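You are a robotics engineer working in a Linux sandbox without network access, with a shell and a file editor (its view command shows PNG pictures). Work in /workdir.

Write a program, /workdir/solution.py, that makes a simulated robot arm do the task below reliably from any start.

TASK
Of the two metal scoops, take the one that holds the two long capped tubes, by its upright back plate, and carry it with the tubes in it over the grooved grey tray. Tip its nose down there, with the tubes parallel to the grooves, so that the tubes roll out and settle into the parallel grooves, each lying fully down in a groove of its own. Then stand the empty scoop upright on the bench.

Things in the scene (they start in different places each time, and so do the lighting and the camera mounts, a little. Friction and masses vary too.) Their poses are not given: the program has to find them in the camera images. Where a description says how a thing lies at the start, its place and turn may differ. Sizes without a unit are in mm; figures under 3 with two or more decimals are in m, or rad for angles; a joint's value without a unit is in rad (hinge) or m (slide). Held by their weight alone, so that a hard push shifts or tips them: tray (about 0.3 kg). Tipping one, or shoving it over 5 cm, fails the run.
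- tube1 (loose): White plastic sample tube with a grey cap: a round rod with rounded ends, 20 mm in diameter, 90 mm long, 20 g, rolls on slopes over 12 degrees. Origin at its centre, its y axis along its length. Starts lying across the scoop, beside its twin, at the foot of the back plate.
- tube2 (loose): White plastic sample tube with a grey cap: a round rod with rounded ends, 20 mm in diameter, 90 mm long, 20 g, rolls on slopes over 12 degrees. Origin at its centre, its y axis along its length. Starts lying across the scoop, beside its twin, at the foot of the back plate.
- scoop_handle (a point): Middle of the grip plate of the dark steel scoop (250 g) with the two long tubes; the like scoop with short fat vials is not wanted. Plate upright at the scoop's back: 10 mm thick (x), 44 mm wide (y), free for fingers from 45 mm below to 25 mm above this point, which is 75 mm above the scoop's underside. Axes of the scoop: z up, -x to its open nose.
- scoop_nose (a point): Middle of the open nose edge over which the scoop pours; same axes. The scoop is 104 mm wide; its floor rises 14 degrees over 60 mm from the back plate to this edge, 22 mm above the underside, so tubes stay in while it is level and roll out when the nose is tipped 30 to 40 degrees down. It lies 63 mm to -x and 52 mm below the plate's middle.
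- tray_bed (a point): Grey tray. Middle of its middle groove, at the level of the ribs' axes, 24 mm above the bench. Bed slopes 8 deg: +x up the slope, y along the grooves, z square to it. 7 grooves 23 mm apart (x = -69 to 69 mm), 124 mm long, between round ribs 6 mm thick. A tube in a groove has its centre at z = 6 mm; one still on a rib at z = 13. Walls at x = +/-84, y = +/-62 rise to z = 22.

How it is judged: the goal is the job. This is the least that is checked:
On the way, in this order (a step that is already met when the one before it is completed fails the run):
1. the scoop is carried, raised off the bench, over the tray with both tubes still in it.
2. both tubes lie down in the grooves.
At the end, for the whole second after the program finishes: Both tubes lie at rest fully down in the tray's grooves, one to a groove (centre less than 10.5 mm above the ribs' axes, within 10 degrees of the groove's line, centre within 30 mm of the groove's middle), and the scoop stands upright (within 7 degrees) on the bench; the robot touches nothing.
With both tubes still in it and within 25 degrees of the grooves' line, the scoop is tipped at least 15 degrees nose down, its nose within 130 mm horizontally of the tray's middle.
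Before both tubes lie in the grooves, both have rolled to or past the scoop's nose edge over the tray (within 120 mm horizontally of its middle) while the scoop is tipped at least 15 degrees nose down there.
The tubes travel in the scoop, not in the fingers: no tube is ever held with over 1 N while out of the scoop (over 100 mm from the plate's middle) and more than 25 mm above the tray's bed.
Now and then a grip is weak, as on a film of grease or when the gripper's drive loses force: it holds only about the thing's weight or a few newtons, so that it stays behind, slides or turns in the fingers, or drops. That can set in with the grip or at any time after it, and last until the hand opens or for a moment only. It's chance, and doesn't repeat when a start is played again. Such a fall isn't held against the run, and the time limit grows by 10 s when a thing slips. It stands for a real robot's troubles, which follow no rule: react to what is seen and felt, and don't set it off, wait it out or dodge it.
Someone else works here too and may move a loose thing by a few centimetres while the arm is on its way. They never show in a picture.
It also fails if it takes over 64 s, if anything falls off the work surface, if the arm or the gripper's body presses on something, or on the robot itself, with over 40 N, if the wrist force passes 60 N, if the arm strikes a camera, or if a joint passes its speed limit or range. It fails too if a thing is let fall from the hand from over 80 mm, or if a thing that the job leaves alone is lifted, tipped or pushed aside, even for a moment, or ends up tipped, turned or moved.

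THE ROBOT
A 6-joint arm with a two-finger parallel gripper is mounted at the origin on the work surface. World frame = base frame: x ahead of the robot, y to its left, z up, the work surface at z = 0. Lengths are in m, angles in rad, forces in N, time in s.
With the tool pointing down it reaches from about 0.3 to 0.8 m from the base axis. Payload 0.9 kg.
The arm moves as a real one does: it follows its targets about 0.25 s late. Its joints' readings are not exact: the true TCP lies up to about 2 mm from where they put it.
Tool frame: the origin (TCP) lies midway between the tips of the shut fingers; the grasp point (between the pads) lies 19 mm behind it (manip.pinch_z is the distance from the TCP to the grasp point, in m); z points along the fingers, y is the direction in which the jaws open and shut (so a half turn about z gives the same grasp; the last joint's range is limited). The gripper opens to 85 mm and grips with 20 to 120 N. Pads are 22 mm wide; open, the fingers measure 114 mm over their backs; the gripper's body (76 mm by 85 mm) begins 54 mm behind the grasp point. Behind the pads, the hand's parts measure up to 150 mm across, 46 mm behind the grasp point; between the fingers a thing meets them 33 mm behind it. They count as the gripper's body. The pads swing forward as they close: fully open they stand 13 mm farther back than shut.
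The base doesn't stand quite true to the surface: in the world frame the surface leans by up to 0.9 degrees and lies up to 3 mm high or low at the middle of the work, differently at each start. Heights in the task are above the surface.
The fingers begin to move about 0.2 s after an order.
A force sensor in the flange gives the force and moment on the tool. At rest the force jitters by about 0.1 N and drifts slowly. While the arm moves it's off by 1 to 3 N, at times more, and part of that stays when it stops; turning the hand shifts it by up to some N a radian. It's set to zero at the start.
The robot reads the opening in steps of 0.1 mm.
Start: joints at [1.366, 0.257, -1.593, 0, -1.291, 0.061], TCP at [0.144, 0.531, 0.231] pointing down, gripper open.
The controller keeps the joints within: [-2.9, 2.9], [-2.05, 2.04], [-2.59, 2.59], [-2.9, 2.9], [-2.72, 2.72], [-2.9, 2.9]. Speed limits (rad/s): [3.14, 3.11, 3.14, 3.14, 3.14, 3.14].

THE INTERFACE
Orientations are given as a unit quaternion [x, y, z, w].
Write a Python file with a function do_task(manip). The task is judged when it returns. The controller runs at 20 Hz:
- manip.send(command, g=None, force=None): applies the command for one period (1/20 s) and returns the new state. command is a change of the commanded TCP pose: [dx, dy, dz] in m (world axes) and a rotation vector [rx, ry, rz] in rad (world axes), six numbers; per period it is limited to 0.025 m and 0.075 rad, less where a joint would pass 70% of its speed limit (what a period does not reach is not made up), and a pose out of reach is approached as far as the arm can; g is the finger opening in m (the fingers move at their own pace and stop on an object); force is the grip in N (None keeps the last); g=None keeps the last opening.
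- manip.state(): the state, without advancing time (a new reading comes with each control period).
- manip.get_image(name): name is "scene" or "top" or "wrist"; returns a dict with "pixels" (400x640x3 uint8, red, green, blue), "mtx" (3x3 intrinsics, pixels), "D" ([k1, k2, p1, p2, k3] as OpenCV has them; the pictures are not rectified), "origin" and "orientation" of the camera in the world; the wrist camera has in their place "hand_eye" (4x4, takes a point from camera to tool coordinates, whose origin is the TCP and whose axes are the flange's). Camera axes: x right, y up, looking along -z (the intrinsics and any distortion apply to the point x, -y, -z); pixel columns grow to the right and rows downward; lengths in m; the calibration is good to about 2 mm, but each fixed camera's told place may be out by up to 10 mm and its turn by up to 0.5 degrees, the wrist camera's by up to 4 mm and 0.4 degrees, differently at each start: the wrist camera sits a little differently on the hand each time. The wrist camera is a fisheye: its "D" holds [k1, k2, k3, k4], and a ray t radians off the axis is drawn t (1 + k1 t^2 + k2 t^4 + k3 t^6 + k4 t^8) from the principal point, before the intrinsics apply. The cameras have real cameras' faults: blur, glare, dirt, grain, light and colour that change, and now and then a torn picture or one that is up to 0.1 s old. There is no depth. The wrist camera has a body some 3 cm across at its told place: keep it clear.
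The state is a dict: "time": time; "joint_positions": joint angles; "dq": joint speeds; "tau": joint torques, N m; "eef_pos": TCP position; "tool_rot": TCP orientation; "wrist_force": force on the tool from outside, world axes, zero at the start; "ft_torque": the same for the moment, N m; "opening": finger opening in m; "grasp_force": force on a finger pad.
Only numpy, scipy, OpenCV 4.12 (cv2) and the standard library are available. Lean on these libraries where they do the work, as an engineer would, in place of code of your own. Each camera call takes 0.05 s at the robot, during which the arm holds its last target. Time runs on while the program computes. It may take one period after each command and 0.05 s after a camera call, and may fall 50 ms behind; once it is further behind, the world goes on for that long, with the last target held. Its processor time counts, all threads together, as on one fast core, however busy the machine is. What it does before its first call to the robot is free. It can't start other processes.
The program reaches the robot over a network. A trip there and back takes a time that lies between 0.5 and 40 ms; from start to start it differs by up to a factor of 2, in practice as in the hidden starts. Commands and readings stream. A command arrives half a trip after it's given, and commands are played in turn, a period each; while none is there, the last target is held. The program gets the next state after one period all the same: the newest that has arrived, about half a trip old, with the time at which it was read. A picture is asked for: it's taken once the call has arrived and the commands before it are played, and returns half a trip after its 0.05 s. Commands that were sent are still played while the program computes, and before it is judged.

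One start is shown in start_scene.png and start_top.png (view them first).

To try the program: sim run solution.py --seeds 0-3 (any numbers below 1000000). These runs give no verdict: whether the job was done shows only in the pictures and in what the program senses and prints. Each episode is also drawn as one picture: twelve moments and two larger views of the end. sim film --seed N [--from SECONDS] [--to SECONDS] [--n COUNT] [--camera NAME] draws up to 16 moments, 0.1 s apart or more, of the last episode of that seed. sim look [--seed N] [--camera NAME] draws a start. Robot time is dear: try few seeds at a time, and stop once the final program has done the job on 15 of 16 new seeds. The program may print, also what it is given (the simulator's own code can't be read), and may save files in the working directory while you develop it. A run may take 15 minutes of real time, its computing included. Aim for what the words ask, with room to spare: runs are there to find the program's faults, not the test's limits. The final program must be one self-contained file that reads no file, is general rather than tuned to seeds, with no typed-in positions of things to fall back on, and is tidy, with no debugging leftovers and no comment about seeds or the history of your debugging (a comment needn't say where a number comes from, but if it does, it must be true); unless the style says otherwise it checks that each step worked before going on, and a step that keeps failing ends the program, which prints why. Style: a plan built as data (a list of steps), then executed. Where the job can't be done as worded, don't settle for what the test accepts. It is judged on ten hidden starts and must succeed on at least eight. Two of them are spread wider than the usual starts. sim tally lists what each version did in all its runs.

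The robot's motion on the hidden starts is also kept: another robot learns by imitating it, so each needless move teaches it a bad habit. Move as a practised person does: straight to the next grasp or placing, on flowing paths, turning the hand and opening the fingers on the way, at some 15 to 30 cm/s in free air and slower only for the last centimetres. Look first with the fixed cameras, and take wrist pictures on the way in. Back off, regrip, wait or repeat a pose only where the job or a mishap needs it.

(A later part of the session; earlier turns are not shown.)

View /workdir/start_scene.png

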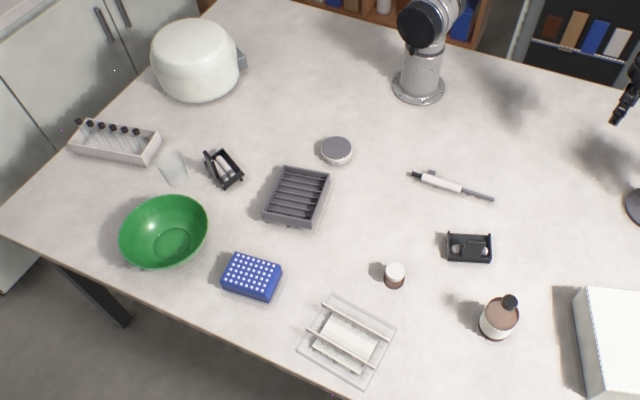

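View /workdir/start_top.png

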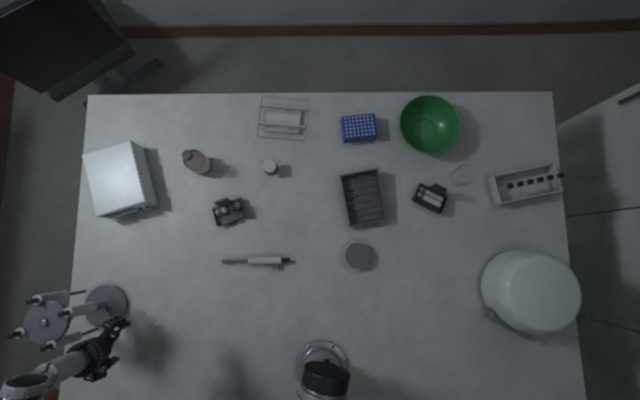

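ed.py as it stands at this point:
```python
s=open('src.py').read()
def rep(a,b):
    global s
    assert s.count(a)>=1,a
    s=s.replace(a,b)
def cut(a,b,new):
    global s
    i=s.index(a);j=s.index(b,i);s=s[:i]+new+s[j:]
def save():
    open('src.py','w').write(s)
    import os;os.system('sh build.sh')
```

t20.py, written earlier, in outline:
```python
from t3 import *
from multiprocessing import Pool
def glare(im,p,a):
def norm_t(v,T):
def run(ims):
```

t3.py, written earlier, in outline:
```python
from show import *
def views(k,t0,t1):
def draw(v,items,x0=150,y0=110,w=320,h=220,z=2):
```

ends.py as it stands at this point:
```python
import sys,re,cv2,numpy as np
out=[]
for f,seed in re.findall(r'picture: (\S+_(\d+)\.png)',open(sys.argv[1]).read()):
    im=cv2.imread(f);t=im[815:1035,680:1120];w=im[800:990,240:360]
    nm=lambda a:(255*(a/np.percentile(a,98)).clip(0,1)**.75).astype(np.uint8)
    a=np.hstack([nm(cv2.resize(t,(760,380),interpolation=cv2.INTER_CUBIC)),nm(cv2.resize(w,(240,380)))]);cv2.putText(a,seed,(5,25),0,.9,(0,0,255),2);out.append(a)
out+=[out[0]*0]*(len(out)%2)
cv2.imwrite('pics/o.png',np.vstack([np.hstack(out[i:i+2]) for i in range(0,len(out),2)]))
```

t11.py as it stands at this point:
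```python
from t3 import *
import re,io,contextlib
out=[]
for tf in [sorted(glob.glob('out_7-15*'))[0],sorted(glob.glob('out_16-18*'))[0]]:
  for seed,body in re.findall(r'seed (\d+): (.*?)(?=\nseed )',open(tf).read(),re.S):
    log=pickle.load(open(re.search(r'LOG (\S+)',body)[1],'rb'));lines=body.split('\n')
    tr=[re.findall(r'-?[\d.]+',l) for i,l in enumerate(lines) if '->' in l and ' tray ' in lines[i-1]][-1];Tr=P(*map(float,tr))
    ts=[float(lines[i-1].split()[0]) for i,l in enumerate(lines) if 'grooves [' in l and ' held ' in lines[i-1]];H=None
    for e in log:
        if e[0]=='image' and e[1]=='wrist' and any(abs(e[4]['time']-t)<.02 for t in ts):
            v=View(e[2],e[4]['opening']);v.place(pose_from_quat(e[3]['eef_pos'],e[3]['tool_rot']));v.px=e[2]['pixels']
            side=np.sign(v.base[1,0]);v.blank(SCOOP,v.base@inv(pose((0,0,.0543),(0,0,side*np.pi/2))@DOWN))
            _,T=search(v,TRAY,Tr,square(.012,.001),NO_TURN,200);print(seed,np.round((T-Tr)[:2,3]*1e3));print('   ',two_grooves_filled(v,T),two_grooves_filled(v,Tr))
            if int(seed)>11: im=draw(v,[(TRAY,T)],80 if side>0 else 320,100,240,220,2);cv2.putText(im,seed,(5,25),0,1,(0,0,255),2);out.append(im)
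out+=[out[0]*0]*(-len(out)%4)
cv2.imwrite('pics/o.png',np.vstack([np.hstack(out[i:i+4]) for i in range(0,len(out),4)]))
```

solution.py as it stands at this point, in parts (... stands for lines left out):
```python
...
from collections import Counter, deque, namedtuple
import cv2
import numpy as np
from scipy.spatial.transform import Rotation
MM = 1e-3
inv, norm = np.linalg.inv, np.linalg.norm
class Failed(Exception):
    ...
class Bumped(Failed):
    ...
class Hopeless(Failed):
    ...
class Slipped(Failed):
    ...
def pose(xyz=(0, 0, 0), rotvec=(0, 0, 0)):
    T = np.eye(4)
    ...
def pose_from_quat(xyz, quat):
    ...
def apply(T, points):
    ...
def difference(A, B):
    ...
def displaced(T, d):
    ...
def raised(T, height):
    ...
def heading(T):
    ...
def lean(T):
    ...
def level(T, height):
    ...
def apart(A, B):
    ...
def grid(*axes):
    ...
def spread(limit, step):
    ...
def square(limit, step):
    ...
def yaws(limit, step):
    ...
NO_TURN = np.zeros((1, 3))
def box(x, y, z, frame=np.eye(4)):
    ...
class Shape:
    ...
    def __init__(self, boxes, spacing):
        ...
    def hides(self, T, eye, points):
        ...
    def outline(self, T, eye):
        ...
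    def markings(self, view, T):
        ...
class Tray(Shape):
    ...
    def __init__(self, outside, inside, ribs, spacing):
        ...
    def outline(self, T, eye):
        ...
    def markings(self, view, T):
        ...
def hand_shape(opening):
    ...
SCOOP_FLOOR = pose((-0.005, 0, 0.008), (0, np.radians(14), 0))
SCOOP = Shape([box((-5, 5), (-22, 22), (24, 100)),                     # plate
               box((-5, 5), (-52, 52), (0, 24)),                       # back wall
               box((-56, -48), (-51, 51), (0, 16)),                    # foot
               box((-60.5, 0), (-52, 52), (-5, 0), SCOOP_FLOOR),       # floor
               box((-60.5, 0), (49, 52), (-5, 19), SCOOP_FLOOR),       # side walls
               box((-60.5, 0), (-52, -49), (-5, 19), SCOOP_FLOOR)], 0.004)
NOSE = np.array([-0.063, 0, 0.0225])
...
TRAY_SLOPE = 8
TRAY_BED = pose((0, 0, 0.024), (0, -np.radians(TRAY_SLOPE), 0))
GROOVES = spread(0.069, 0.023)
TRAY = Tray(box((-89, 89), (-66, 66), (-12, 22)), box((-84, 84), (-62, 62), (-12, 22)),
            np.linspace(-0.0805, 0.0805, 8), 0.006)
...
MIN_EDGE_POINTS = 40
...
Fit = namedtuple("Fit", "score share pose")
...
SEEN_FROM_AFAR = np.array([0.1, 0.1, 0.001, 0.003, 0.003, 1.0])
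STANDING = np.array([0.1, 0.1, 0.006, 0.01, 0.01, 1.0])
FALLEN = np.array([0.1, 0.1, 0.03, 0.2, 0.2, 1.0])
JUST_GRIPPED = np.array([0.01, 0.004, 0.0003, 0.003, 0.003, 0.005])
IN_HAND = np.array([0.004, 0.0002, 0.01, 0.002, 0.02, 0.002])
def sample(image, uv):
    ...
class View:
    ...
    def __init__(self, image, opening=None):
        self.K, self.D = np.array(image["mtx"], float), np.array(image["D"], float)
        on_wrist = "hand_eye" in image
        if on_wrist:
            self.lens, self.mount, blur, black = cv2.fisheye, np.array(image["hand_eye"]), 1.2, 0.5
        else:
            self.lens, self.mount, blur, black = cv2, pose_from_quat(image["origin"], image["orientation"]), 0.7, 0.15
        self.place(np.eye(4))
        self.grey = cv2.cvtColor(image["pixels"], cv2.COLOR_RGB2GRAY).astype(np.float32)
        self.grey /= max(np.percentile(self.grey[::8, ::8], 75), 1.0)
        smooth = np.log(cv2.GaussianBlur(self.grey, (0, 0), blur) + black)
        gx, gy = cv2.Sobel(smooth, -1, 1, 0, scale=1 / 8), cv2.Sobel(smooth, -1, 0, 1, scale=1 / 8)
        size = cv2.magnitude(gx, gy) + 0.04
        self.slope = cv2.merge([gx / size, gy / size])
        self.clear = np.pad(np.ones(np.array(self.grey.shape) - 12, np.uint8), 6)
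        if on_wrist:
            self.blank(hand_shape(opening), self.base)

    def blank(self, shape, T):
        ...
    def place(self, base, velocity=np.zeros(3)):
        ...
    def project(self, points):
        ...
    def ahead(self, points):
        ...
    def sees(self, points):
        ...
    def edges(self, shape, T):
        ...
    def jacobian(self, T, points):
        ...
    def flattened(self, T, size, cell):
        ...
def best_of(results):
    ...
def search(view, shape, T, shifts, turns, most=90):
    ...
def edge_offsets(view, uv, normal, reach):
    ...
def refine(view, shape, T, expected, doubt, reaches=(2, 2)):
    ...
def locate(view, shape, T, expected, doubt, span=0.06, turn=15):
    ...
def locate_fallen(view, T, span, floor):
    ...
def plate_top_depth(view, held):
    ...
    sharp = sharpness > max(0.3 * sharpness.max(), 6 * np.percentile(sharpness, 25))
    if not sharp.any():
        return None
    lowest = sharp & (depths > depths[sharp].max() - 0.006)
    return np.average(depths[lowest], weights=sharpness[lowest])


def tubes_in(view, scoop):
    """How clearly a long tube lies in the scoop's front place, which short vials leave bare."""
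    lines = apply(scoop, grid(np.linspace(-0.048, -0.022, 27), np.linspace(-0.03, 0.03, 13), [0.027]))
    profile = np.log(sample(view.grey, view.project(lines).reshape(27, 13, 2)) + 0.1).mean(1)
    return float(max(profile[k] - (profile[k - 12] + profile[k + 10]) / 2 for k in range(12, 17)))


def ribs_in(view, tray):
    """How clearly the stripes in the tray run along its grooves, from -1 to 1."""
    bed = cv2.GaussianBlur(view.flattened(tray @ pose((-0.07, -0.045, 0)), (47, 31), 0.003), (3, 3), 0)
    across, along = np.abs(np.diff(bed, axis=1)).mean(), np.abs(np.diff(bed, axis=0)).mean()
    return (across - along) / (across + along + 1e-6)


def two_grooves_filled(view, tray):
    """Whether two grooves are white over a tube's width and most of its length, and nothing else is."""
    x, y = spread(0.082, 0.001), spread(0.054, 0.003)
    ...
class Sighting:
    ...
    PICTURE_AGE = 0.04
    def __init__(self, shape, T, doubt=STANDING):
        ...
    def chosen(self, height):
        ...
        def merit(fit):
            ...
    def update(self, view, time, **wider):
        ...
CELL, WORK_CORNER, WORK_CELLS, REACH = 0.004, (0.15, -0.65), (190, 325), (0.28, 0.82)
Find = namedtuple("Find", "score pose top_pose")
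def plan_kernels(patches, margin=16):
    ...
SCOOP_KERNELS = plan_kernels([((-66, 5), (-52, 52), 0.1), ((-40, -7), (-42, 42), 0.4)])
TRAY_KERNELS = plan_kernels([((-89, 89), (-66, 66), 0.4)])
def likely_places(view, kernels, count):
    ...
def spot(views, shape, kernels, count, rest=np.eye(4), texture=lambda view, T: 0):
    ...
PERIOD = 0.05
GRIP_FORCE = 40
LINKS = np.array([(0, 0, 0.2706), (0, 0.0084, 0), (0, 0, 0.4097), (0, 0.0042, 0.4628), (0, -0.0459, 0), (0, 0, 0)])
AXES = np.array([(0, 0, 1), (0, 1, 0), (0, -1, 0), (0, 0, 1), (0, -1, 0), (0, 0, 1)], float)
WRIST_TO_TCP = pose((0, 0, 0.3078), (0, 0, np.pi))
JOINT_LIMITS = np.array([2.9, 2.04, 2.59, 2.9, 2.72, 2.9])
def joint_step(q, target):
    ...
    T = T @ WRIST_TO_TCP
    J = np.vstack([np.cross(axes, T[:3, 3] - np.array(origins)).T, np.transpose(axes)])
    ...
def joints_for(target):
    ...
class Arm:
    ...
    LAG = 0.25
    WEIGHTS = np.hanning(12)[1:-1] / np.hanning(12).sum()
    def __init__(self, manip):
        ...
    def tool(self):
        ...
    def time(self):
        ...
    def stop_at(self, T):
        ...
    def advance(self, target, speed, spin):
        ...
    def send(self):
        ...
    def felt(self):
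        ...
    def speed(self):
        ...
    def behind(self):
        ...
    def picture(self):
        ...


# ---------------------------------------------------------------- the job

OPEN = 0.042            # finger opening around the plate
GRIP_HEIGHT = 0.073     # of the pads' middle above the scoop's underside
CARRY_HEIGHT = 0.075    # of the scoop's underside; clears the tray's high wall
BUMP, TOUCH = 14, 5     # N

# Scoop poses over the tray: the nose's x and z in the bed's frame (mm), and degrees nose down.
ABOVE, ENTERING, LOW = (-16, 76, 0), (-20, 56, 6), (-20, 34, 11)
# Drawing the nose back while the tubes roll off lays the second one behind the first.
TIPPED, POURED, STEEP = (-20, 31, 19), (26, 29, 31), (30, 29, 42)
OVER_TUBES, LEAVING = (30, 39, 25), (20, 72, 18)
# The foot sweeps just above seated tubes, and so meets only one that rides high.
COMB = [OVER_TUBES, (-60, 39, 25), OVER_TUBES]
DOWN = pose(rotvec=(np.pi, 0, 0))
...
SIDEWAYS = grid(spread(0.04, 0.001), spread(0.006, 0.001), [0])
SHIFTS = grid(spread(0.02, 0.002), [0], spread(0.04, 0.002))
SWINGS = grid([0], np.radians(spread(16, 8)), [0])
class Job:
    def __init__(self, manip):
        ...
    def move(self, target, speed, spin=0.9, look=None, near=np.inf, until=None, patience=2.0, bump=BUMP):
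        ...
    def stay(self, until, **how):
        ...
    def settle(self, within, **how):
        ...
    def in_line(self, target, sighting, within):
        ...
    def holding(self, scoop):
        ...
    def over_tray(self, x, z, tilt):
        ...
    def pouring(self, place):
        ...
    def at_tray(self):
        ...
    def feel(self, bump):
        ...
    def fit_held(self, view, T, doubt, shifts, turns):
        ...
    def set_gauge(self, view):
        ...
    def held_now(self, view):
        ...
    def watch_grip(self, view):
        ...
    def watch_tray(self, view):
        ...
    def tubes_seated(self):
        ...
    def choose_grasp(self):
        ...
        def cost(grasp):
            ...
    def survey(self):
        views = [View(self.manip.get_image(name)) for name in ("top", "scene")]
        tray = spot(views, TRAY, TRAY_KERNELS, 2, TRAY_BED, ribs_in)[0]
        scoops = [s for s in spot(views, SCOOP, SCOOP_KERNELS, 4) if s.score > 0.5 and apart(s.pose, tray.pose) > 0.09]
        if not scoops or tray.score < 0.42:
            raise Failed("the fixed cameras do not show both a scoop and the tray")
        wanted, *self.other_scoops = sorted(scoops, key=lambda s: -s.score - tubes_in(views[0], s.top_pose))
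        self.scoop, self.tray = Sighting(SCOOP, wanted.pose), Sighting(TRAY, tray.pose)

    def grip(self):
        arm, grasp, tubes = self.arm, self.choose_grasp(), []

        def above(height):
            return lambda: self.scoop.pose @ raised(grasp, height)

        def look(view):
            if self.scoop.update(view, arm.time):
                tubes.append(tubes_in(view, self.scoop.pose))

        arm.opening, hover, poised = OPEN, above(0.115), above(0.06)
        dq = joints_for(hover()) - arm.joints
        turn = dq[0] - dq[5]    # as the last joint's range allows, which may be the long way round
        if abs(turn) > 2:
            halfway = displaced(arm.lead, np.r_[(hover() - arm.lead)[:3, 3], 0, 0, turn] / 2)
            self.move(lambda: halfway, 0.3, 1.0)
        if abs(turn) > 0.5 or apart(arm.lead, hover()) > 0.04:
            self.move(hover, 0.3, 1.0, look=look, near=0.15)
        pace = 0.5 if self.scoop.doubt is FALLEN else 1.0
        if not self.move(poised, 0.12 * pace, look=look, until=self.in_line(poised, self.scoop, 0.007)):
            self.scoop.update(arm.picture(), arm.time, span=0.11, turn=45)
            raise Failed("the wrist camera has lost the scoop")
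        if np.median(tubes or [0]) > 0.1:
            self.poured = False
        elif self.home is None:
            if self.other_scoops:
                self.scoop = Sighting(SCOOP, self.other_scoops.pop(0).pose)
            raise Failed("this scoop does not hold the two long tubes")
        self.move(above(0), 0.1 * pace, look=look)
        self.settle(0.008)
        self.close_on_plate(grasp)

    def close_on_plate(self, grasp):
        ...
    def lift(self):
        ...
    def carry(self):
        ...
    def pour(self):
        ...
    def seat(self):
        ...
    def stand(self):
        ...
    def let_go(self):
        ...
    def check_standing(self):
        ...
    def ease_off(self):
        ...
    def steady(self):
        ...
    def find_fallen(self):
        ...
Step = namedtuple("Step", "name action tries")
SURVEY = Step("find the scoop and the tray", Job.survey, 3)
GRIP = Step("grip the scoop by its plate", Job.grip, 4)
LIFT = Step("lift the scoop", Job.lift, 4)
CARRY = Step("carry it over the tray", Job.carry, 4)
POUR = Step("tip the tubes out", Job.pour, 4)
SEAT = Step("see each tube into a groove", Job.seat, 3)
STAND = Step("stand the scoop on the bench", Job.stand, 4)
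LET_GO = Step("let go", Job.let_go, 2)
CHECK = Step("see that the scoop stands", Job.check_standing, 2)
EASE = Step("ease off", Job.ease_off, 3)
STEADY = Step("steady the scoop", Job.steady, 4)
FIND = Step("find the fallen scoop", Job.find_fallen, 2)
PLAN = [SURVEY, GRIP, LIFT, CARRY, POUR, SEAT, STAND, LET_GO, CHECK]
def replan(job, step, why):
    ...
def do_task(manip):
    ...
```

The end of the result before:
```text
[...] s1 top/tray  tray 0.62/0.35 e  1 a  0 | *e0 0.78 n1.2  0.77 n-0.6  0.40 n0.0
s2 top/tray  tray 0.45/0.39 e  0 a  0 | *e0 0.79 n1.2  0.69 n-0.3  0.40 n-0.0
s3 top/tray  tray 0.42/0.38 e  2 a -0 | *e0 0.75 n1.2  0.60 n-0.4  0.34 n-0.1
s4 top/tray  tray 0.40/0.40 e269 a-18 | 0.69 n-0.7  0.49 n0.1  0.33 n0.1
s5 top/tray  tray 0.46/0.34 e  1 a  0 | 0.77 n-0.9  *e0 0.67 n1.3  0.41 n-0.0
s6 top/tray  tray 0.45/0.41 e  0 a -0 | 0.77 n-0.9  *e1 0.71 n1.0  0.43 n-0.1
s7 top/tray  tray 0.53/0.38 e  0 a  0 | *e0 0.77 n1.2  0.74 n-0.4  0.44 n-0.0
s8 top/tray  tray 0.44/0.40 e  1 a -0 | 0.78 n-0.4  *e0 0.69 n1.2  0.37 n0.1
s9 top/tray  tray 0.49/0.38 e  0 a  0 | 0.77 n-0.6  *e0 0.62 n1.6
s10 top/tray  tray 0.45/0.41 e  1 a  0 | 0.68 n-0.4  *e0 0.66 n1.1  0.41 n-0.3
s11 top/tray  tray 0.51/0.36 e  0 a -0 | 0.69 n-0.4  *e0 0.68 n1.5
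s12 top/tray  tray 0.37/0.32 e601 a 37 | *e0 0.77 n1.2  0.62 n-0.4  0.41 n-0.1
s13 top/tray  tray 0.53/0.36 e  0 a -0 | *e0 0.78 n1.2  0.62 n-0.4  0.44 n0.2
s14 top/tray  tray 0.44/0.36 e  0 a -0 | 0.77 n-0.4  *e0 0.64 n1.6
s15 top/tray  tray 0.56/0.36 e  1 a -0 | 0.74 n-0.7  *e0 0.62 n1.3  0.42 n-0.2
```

```bash
cd /workdir && cp src.py src_v63.py && python3 - <<'E'
from ed import *
rep('''        size = cv2.magnitude(gx, gy) + 0.04
''','''        size, faint = cv2.magnitude(gx, gy), 0.04
        if not on_wrist:    # glare leaves all the edges in its patch faint
            faint = np.clip(0.25 * cv2.dilate(size, np.ones((25, 25), np.uint8)), 0.01, faint)
        size += faint
''')
save()
E
cat > ev.sh <<'E'
OMP_NUM_THREADS=1 OPENBLAS_NUM_THREADS=1 python3 t20.py
E
sh ev.sh
```

```text
204_1 none      tray 0.64/0.33 e  0 a  0 | 0.78 n0.2  *e0 0.62 n1.5
416518 none      tray 0.68/0.32 e  0 a  0 | *e0 0.71 n1.2  0.65 n-0.7  0.41 n-0.0
984004 none      tray 0.67/0.35 e  0 a  0 | 0.79 n-0.4  *e0 0.71 n1.3
728720 none      tray 0.60/0.47 e  0 a  0 | 0.78 n-1.1  *e0 0.64 n1.3
333475 none      tray 0.72/0.26 e  0 a  0 | 0.76 n-1.1  *e0 0.73 n1.4
s0 none      tray 0.56/0.39 e  0 a  0 | *e0 0.75 n1.3  0.64 n-0.8  0.47 n-0.0
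s1 none      tray 0.85/0.36 e  0 a  0 | *e0 0.78 n1.2  0.77 n-0.6
s2 none      tray 0.66/0.40 e  0 a  0 | *e0 0.79 n1.2  0.69 n-0.3  0.37 n-0.1
s3 none      tray 0.66/0.40 e  0 a  0 | *e0 0.75 n1.2  0.72 n-0.7
s4 none      tray 0.61/0.41 e  0 a  0 | *e0 0.76 n1.2  0.70 n-0.7
s5 none      tray 0.68/0.28 e  0 a  0 | 0.77 n-0.9  *e0 0.74 n1.5
s6 none      tray 0.70/0.44 e  0 a  0 | 0.77 n-0.9  *e0 0.74 n0.9
s7 none      tray 0.75/0.38 e  0 a  0 | *e0 0.77 n1.2  0.74 n-0.4
s8 none      tray 0.64/0.31 e  0 a  0 | 0.78 n-0.3  *e0 0.77 n1.3
s9 none      tray 0.71/0.38 e  0 a  0 | 0.77 n-0.6  *e0 0.62 n1.6
s10 none      tray 0.63/0.37 e  0 a  0 | *e0 0.74 n1.3  0.70 n-0.4
s11 none      tray 0.74/0.35 e  0 a  0 | 0.75 n-0.7  *e0 0.69 n1.5
s12 none      tray 0.78/0.36 e  0 a  0 | *e0 0.77 n1.2  0.70 n-0.5  0.45 n-0.1
s13 none      tray 0.74/0.35 e  0 a  0 | *e0 0.78 n1.2  0.68 n-0.4
s14 none      tray 0.67/0.34 e  0 a  0 | 0.78 n-0.3  *e0 0.64 n1.6
s15 none      tray 0.81/0.28 e  0 a  0 | 0.76 n-0.9  *e0 0.71 n1.7
204_1 scn/scoop tray 0.62/0.33 e  0 a  0 | 0.78 n0.2
416518 scn/scoop tray 0.67/0.31 e  0 a -0 | 0.65 n-0.7  *e0 0.64 n1.2  0.49 n1.3
984004 scn/scoop tray 0.67/0.35 e  0 a -0 | 0.79 n-0.4  *e0 0.63 n1.3  0.45 n-0.0
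728720 scn/scoop tray 0.60/0.40 e  0 a  0 | 0.78 n-1.1  0.54 n0.4
333475 scn/scoop tray 0.72/0.26 e  0 a  0 | 0.76 n-1.1  *e0 0.66 n1.4
s0 scn/scoop tray 0.56/0.39 e  0 a -0 | *e0 0.67 n1.3  0.64 n-0.8  0.47 n-0.0
s1 scn/scoop tray 0.85/0.30 e  0 a -0 | 0.77 n-0.6  *e0 0.71 n1.2  0.42 n-0.1
s2 scn/scoop tray 0.66/0.40 e  0 a -0 | *e0 0.70 n1.2  0.69 n-0.3  0.38 n0.1
s3 scn/scoop tray 0.66/0.40 e  0 a  0 | 0.72 n-0.7  *e0 0.66 n1.2  0.44 n0.0
s4 scn/scoop tray 0.61/0.34 e  1 a -0 | 0.69 n-0.7  *e0 0.67 n1.2  0.45 n0.2
s5 scn/scoop tray 0.65/0.28 e  0 a -0 | 0.77 n-0.9  *e0 0.67 n1.5  0.41 n-0.1
s6 scn/scoop tray 0.70/0.39 e  0 a -0 | 0.77 n-0.9  *e0 0.64 n0.9
s7 scn/scoop tray 0.76/0.38 e  0 a  0 | 0.74 n-0.4  *e0 0.68 n1.2
s8 scn/scoop tray 0.62/0.31 e  2 a  0 | 0.78 n-0.3  *e0 0.69 n1.3
s9 scn/scoop tray 0.71/0.38 e  0 a  0 | 0.77 n-0.6  *e37 0.33 n-0.4
s10 scn/scoop tray 0.58/0.37 e  0 a -0 | 0.70 n-0.4  *e0 0.67 n1.3  0.41 n-0.3
s11 scn/scoop tray 0.74/0.35 e  0 a  0 | 0.75 n-0.7  0.45 n-0.0
s12 scn/scoop tray 0.78/0.30 e  0 a  0 | 0.70 n-0.5  *e0 0.69 n1.2  0.45 n-0.1
s13 scn/scoop tray 0.74/0.34 e  0 a  0 | *e0 0.71 n1.2  0.68 n-0.4  0.39 n0.0
s14 scn/scoop tray 0.67/0.34 e  0 a  0 | 0.78 n-0.3  *e0 0.50 n1.6  0.42 n0.1
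s15 scn/scoop tray 0.73/0.28 e  0 a  0 | 0.76 n-0.9  *e0 0.64 n1.7  0.39 n-0.0
204_1 scn/tray  tray 0.53/0.38 e  0 a -0 | 0.78 n0.2  *e0 0.59 n1.5
416518 scn/tray  tray 0.51/0.37 e  8 a -1 | *e0 0.70 n1.2  0.64 n-0.7  0.49 n1.3
984004 scn/tray  tray 0.54/0.35 e  0 a -0 | 0.79 n-0.4  *e0 0.71 n1.3
728720 scn/tray  tray 0.48/0.47 e  0 a  0 | 0.78 n-1.1  *e0 0.64 n1.3  0.43 n0.0
333475 scn/tray  tray 0.60/0.33 e  0 a -0 | *e0 0.73 n1.4  0.72 n-1.1
s0 scn/tray  tray 0.46/0.39 e  0 a -0 | *e0 0.75 n1.3  0.64 n-0.8  0.47 n-0.0
s1 scn/tray  tray 0.73/0.36 e  0 a  0 | *e0 0.78 n1.2  0.77 n-0.6  0.42 n-0.1
s2 scn/tray  tray 0.53/0.40 e  0 a -0 | *e0 0.79 n1.2  0.69 n-0.3  0.37 n-0.1
s3 scn/tray  tray 0.52/0.40 e  0 a -0 | *e0 0.75 n1.2  0.68 n-0.7  0.44 n0.0
s4 scn/tray  tray 0.50/0.40 e  4 a -0 | *e0 0.75 n1.2  0.69 n-0.7  0.30 n-0.1
s5 scn/tray  tray 0.56/0.42 e  0 a -0 | 0.77 n-0.9  *e0 0.70 n1.5  0.41 n-0.1
s6 scn/tray  tray 0.57/0.44 e  0 a -0 | 0.77 n-0.9  *e0 0.74 n0.9
s7 scn/tray  tray 0.60/0.38 e  0 a -0 | *e0 0.77 n1.2  0.74 n-0.4  0.45 n-0.0
s8 scn/tray  tray 0.54/0.42 e  0 a -0 | 0.78 n-0.3  *e0 0.75 n1.3
s9 scn/tray  tray 0.59/0.38 e  0 a -0 | 0.77 n-0.6  *e0 0.62 n1.6
s10 scn/tray  tray 0.52/0.37 e  0 a -0 | 0.70 n-0.4  *e0 0.69 n1.3  0.41 n-0.3
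s11 scn/tray  tray 0.58/0.34 e  0 a  0 | 0.73 n-0.7  *e0 0.69 n1.5  0.35 n-0.1
s12 scn/tray  tray 0.61/0.36 e  0 a -0 | *e0 0.77 n1.2  0.68 n-0.5  0.45 n-0.1
s13 scn/tray  tray 0.61/0.38 e  1 a  0 | *e0 0.78 n1.2  0.67 n-0.4  0.39 n0.0
s14 scn/tray  tray 0.55/0.41 e  0 a -0 | 0.77 n-0.3  *e0 0.64 n1.6
s15 scn/tray  tray 0.65/0.39 e  0 a -0 | 0.76 n-0.9  *e0 0.69 n1.7  0.38 n0.0
416518 top/scoop tray 0.63/0.36 e  1 a -0 | 0.65 n-0.7  *e1 0.63 n0.8  0.41 n-0.0
984004 top/scoop tray 0.67/0.35 e  0 a  0 | 0.79 n-0.4  *e1 0.63 n1.0
728720 top/scoop tray 0.60/0.43 e  0 a  0 | 0.78 n-1.1  *e0 0.55 n0.9
333475 top/scoop tray 0.73/0.26 e  0 a -0 | 0.76 n-1.1  *e1 0.65 n1.1
s0 top/scoop tray 0.57/0.39 e  1 a  1 | *e0 0.65 n1.0  0.64 n-0.8  0.42 n0.5
s1 top/scoop tray 0.85/0.30 e  0 a  0 | 0.77 n-0.6  *e10 0.50 n0.7
s2 top/scoop tray 0.66/0.40 e  0 a  0 | *e0 0.71 n1.0  0.69 n-0.3  0.37 n-0.1
s3 top/scoop tray 0.67/0.40 e  0 a -0 | 0.72 n-0.7  *e0 0.68 n1.0  0.38 n-0.0
s4 top/scoop tray 0.57/0.34 e  1 a -0 | 0.69 n-0.7  *e1 0.67 n1.0
s5 top/scoop tray 0.62/0.35 e  1 a  0 | 0.77 n-0.9  *e1 0.66 n1.1  0.42 n0.1
s6 top/scoop tray 0.68/0.36 e  0 a  0 | 0.77 n-0.9  *e2 0.63 n1.0
s7 top/scoop tray 0.76/0.38 e  0 a -0 | 0.74 n-0.4  *e1 0.69 n0.9
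s8 top/scoop tray 0.61/0.39 e  0 a  0 | 0.78 n-0.3  *e1 0.67 n1.0  0.45 n0.0
s9 top/scoop tray 0.71/0.38 e  0 a -0 | 0.77 n-0.6  *e0 0.54 n1.0
s10 top/scoop tray 0.55/0.44 e  1 a  0 | 0.70 n-0.4  *e1 0.65 n1.1  0.43 n-0.3
s11 top/scoop tray 0.74/0.35 e  0 a  0 | 0.75 n-0.7  *e0 0.61 n1.0
s12 top/scoop tray 0.78/0.30 e  0 a  0 | 0.70 n-0.5  *e1 0.68 n0.9  0.45 n-0.1
s13 top/scoop tray 0.75/0.32 e  0 a  0 | *e0 0.69 n1.0  0.68 n-0.4
s14 top/scoop tray 0.67/0.34 e  0 a  0 | 0.78 n-0.3  *e1 0.57 n1.1
s15 top/scoop tray 0.69/0.36 e  1 a  0 | 0.76 n-0.9  *e0 0.64 n1.2  0.42 n-0.2
204_1 top/tray  tray 0.57/0.37 e  0 a  0 | 0.78 n0.2  *e0 0.62 n1.4  0.36 n0.8
416518 top/tray  tray 0.57/0.31 e  1 a -0 | *e0 0.68 n1.1  0.61 n-0.7  0.41 n-0.0
984004 top/tray  tray 0.57/0.49 e  1 a  0 | 0.78 n-0.4  *e0 0.71 n1.3  0.41 n-0.2
728720 top/tray  tray 0.47/0.38 e353 a 33 | 0.78 n-1.1  0.35 n0.1
333475 top/tray  tray 0.59/0.32 e  1 a -0 | *e0 0.72 n1.4  0.69 n-0.5  0.36 n-0.1
s0 top/tray  tray 0.48/0.39 e 26 a  2 | *e0 0.75 n1.3  0.64 n-0.8  0.42 n0.5
s1 top/tray  tray 0.77/0.36 e  0 a -0 | *e0 0.78 n1.2  0.77 n-0.6  0.42 n0.0
s2 top/tray  tray 0.55/0.40 e  2 a  2 | *e0 0.79 n1.2  0.69 n-0.3  0.42 n-0.0
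s3 top/tray  tray 0.53/0.40 e  1 a  0 | *e0 0.75 n1.2  0.65 n-0.4  0.38 n-0.1
s4 top/tray  tray 0.51/0.40 e  1 a  0 | *e0 0.74 n1.2  0.69 n-0.7  0.50 n0.1
s5 top/tray  tray 0.57/0.35 e  0 a  0 | 0.77 n-0.9  *e0 0.67 n1.3  0.42 n0.1
s6 top/tray  tray 0.54/0.41 e  0 a  0 | 0.77 n-0.9  *e1 0.71 n1.0  0.43 n-0.1
s7 top/tray  tray 0.66/0.38 e  0 a  0 | *e0 0.77 n1.2  0.74 n-0.4  0.46 n-0.0
s8 top/tray  tray 0.55/0.39 e  1 a -0 | 0.78 n-0.4  *e0 0.69 n1.2  0.37 n0.1
s9 top/tray  tray 0.60/0.38 e  1 a -0 | 0.77 n-0.6  *e0 0.62 n1.6
s10 top/tray  tray 0.55/0.44 e  1 a  0 | 0.68 n-0.4  *e0 0.67 n1.1  0.45 n0.5
s11 top/tray  tray 0.64/0.38 e  0 a -0 | 0.70 n-0.4  *e0 0.68 n1.5
s12 top/tray  tray 0.43/0.33 e593 a 26 | *e0 0.77 n1.2  0.65 n-0.4  0.45 n-0.1
s13 top/tray  tray 0.64/0.36 e  0 a -0 | *e0 0.78 n1.2  0.63 n-0.4  0.46 n0.2
s14 top/tray  tray 0.53/0.41 e  0 a  1 | 0.77 n-0.3  *e0 0.64 n1.6
s15 top/tray  tray 0.67/0.35 e  1 a -0 | 0.74 n-0.7  *e0 0.65 n1.3  0.42 n-0.2
```

```bash
cd /workdir && python3 - <<'E'
from ed import *
s=open('src.py').read()
def between(a,b): i=s.index(a); return s[i:s.index(b,i)]
rep(between('def tubes_in','def ribs_in'),'''def tubes_in(view, scoop):
    """How clearly a long tube lies in the scoop's front place: about 1, or below 0 where vials leave it bare."""
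    def brightness(xs, ys):
        uv = view.project(apply(scoop, grid(xs, ys, [0.027])))
        return np.log(sample(view.grey, uv.reshape(len(xs), len(ys), 2)) + 0.1)

    profile = brightness(np.linspace(-0.048, -0.022, 27), spread(0.03, 0.005)).mean(1)
    contrast = brightness(np.linspace(-0.055, -0.008, 20), spread(0.045, 0.005)).std() + 0.02
    return float(max(profile[k] - (profile[k - 12] + profile[k + 10]) / 2 for k in range(12, 17)) / contrast)


''')
rep(between('        tray = spot(views, TRAY','        self.scoop, self.tray = Sighting'),'''        for places in (2, 5):       # try more places only if the likeliest leave doubt
            tray = spot(views, TRAY, TRAY_KERNELS, places, TRAY_BED, ribs_in)[0]
            scoops = [find for find in spot(views, SCOOP, SCOOP_KERNELS, 2 * places)
                      if find.score > 0.48 and apart(find.pose, tray.pose) > 0.09]
            scoops.sort(key=lambda find: -4 * find.score - tubes_in(views[0], find.top_pose))
            if tray.score > 0.5 and scoops and tubes_in(views[0], scoops[0].top_pose) > 0.6:
                break
        if not scoops or tray.score < 0.42:
            raise Failed("the fixed cameras do not show both a scoop and the tray")
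        wanted, *self.other_scoops = scoops
''')
rep("-4 * find.score","-2 * find.score")
rep("np.median(tubes or [0]) > 0.1","np.median(tubes or [0]) > 0.3")
save()
E
cat > t21.py <<'E'
from t20 import *
import io,contextlib,time
def sv(ims):
    j=Job.__new__(Job);j.manip=type('M',(),{'get_image':lambda s,n:ims[n=='scene']})();t=time.process_time()
    with contextlib.redirect_stdout(io.StringIO()):
        try: j.survey()
        except Failed: return None
    return j.scoop.pose,j.tray.pose,time.process_time()-t
def job(n):
    ims=sets[n];S,T,t=sv(ims);o='%s %s %.1fs '%(n,np.round(S[:2,3]*1e3),t)
    for i,X in((0,S),(1,S),(0,T),(1,T)):
        if n=='204_1' and X is S: o+='| - ';continue
        m=list(ims);m[i]=glare(m[i],X[:3,3]+[-.02,0,.02],.85);r=sv(m)
        o+='| FAIL ' if r is None else '| %.0f %.0f %.1fs '%(apart(S,r[0])*1e3,apart(T,r[1])*1e3,r[2])
    return o
with Pool(4) as p: print('\n'.join(p.map(job,names)))
E
OMP_NUM_THREADS=1 OPENBLAS_NUM_THREADS=1 python3 t21.py
cat > t22.py <<'E'
from t3 import *
import re
for tf in [sorted(glob.glob('out_7-15*'))[0],sorted(glob.glob('out_16-18*'))[0],'o103.txt']:
  for seed,body in re.findall(r'seed (\d+): (.*?)(?=\nseed )',open(tf).read(),re.S):
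    log=pickle.load(open(re.search(r'LOG (\S+)',body)[1],'rb'));lines=body.split('gripped')[0].split('\n');o=[]
    for i,l in enumerate(lines):
        if '->' in l:
            t=float(lines[i-1].split()[0]);T=P(*map(float,re.findall(r'-?\d[\d.]*',l)))
            for e in log:
                if e[0]=='image' and e[1]=='wrist' and abs(e[4]['time']-t)<.02:
                    v=View(e[2],e[4]['opening']);v.place(pose_from_quat(e[3]['eef_pos'],e[3]['tool_rot']));o.append(round(tubes_in(v,T),2))
    print(seed,o)
E
python3 t22.py
```

```text
204_1 [578. 236.] 1.0s | - | - | 0 1 1.1s | 0 0 1.0s 
416518 [ 479. -190.] 1.0s | 1 1 1.0s | 0 0 1.0s | 0 1 1.1s | 0 8 1.0s 
984004 [469. 347.] 0.9s | 1 0 1.0s | 0 0 1.1s | 0 1 1.0s | 0 0 0.9s 
728720 [606. 384.] 0.8s | 0 0 0.8s | 0 0 3.3s | 0 1 3.6s | 0 0 2.7s 
333475 [587. 197.] 0.8s | 1 0 0.8s | 0 0 0.7s | 0 1 1.0s | 0 0 0.8s 
s0 [ 558. -306.] 0.9s | 1 0 1.0s | 0 0 1.0s | 0 26 2.7s | 0 0 2.9s 
s1 [ 428. -303.] 1.0s | 9 0 1.2s | 0 0 1.2s | 0 0 1.1s | 0 0 0.9s 
s2 [ 505. -298.] 0.8s | 0 0 0.9s | 1 0 0.8s | 0 1 1.1s | 0 0 1.0s 
s3 [ 525. -244.] 0.9s | 0 0 0.9s | 0 0 0.9s | 0 0 1.0s | 0 0 1.0s 
s4 [ 585. -253.] 0.8s | 1 1 0.8s | 0 1 0.8s | 0 1 0.9s | 0 4 0.8s 
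s5 [473. 210.] 0.8s | 0 1 1.0s | 0 0 0.9s | 0 0 0.9s | 0 0 0.8s 
s6 [528. 310.] 0.8s | 2 0 0.9s | 0 0 0.9s | 1 0 0.9s | 0 0 0.9s 
s7 [ 508. -329.] 0.9s | 1 0 0.9s | 0 0 0.9s | 0 1 0.9s | 0 1 1.0s 
s8 [589. 183.] 0.8s | 1 0 1.0s | 0 2 0.9s | 0 1 1.0s | 0 0 1.0s 
s9 [594. 384.] 0.8s | 0 0 0.7s | 0 0 2.5s | 0 0 1.2s | 0 0 1.3s 
s10 [ 604. -153.] 1.0s | 1 1 1.3s | 0 0 1.1s | 0 1 1.3s | 0 0 0.9s 
s11 [565. 310.] 0.9s | 0 0 0.9s | 0 0 2.4s | 0 0 1.0s | 0 0 0.9s 
s12 [ 587. -291.] 0.9s | 1 0 0.9s | 0 0 1.0s | 0 0 2.6s | 0 0 0.9s 
s13 [ 645. -214.] 0.9s | 0 0 0.8s | 0 0 1.0s | 0 0 1.0s | 0 1 1.2s 
s14 [467. 419.] 0.9s | 1 0 0.7s | 0 0 0.8s | 0 0 0.9s | 0 0 0.9s 
s15 [475. 211.] 1.0s | 1 1 1.0s | 0 0 0.9s | 0 1 0.9s | 0 0 0.8s 
7 [1.75, 1.86, 1.91, 1.97, 1.9]
8 [1.36, 1.7, 1.82, 1.95, 1.91]
9 [1.92, 1.17, 1.85, 2.05, 1.81]
10 [1.44, 1.63, 1.86, 1.78, 1.66]
11 [1.13, 1.32, 1.69, 1.77, 1.59]
12 [1.51, 1.72, 1.78, 1.64]
13 [2.23, 1.05, 1.67, 1.73, 1.72]
14 [1.3, 1.55, 1.87, 1.94, 1.91]
15 [0.05, 1.76, 2.15, 2.19, 1.9]
16 [1.82, 1.7, 1.51, 1.46, 1.42]
17 [1.49, 1.58, 1.69, 1.64, 1.53, 1.55, 1.57]
18 [0.75, 0.91, 1.8, 1.79, 1.95]
103 [1.03, 1.98, 1.97, 1.79, 1.83, 1.65, 1.84]
```

```bash
cd /workdir && python3 - <<'E'
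from ed import *
rep("np.median(tubes or [0]) > 0.3","np.median(tubes or [0]) > TUBES_SHOW")
rep("scoops[0].top_pose) > 0.6:","scoops[0].top_pose) > TUBES_SHOW:")
rep("BUMP, TOUCH = 14, 5     # N\n","BUMP, TOUCH = 14, 5     # N\nTUBES_SHOW = 0.6        # least value of tubes_in() for the wanted scoop\n")
rep('''    """How clearly a long tube lies in the scoop's front place: about 1, or below 0 where vials leave it bare."""''','''    """How clearly a long tube lies in the scoop's front place, which short vials leave bare."""''')
save()
E
awk 'length>120' solution.py; md5sum solution.py; sim run solution.py --seeds 204 > f2.txt;  sim run solution.py --seeds 300-304 >> f2.txt; sed 's/(forces smoothed.*limit)//' f2.txt | grep -v "printed\|drawn"; python3 ends.py f2.txt
```

View /workdir/pics/o.png

```text
0c9ebb28ddb2e63a04fbf71d20f57950  solution.py
seed 204: ran (14.23 s, 0.81 s of it while the program computed)
  peaks : {'wrist_N': 6.18, 'joint_speed': 0.28}
    Done: the tubes lie in the grooves and the scoop stands on the bench.
1 run
seed 300: ran (16.41 s, 0.69 s of it while the program computed)
  peaks : {'wrist_N': 5.83, 'joint_speed': 0.28}; upsets: ['tray was moved 15 mm at 7.7 s']
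    Done: the tubes lie in the grooves and the scoop stands on the bench.
seed 301: ran (17.3 s, 0.96 s of it while the program computed)
  peaks : {'wrist_N': 10.64, 'joint_speed': 0.29}; upsets: ['tray was moved 23 mm at 7.4 s']
    Done: the tubes lie in the grooves and the scoop stands on the bench.
seed 302: ran (16.28 s, 0.56 s of it while the program computed)
  peaks : {'wrist_N': 6.19, 'joint_speed': 0.33}; upsets: ['tray was moved 35 mm at 6.1 s']
    Done: the tubes lie in the grooves and the scoop stands on the bench.
seed 303: ran (16.82 s, 0.86 s of it while the program computed)
  peaks : {'wrist_N': 3.85, 'joint_speed': 0.37}
    Done: the tubes lie in the grooves and the scoop stands on the bench.
seed 304: ran (14.45 s, 1.14 s of it while the program computed)
  peaks : {'wrist_N': 13.8, 'joint_speed': 0.27}
    Done: the tubes lie in the grooves and the scoop stands on the bench.
5 run
```

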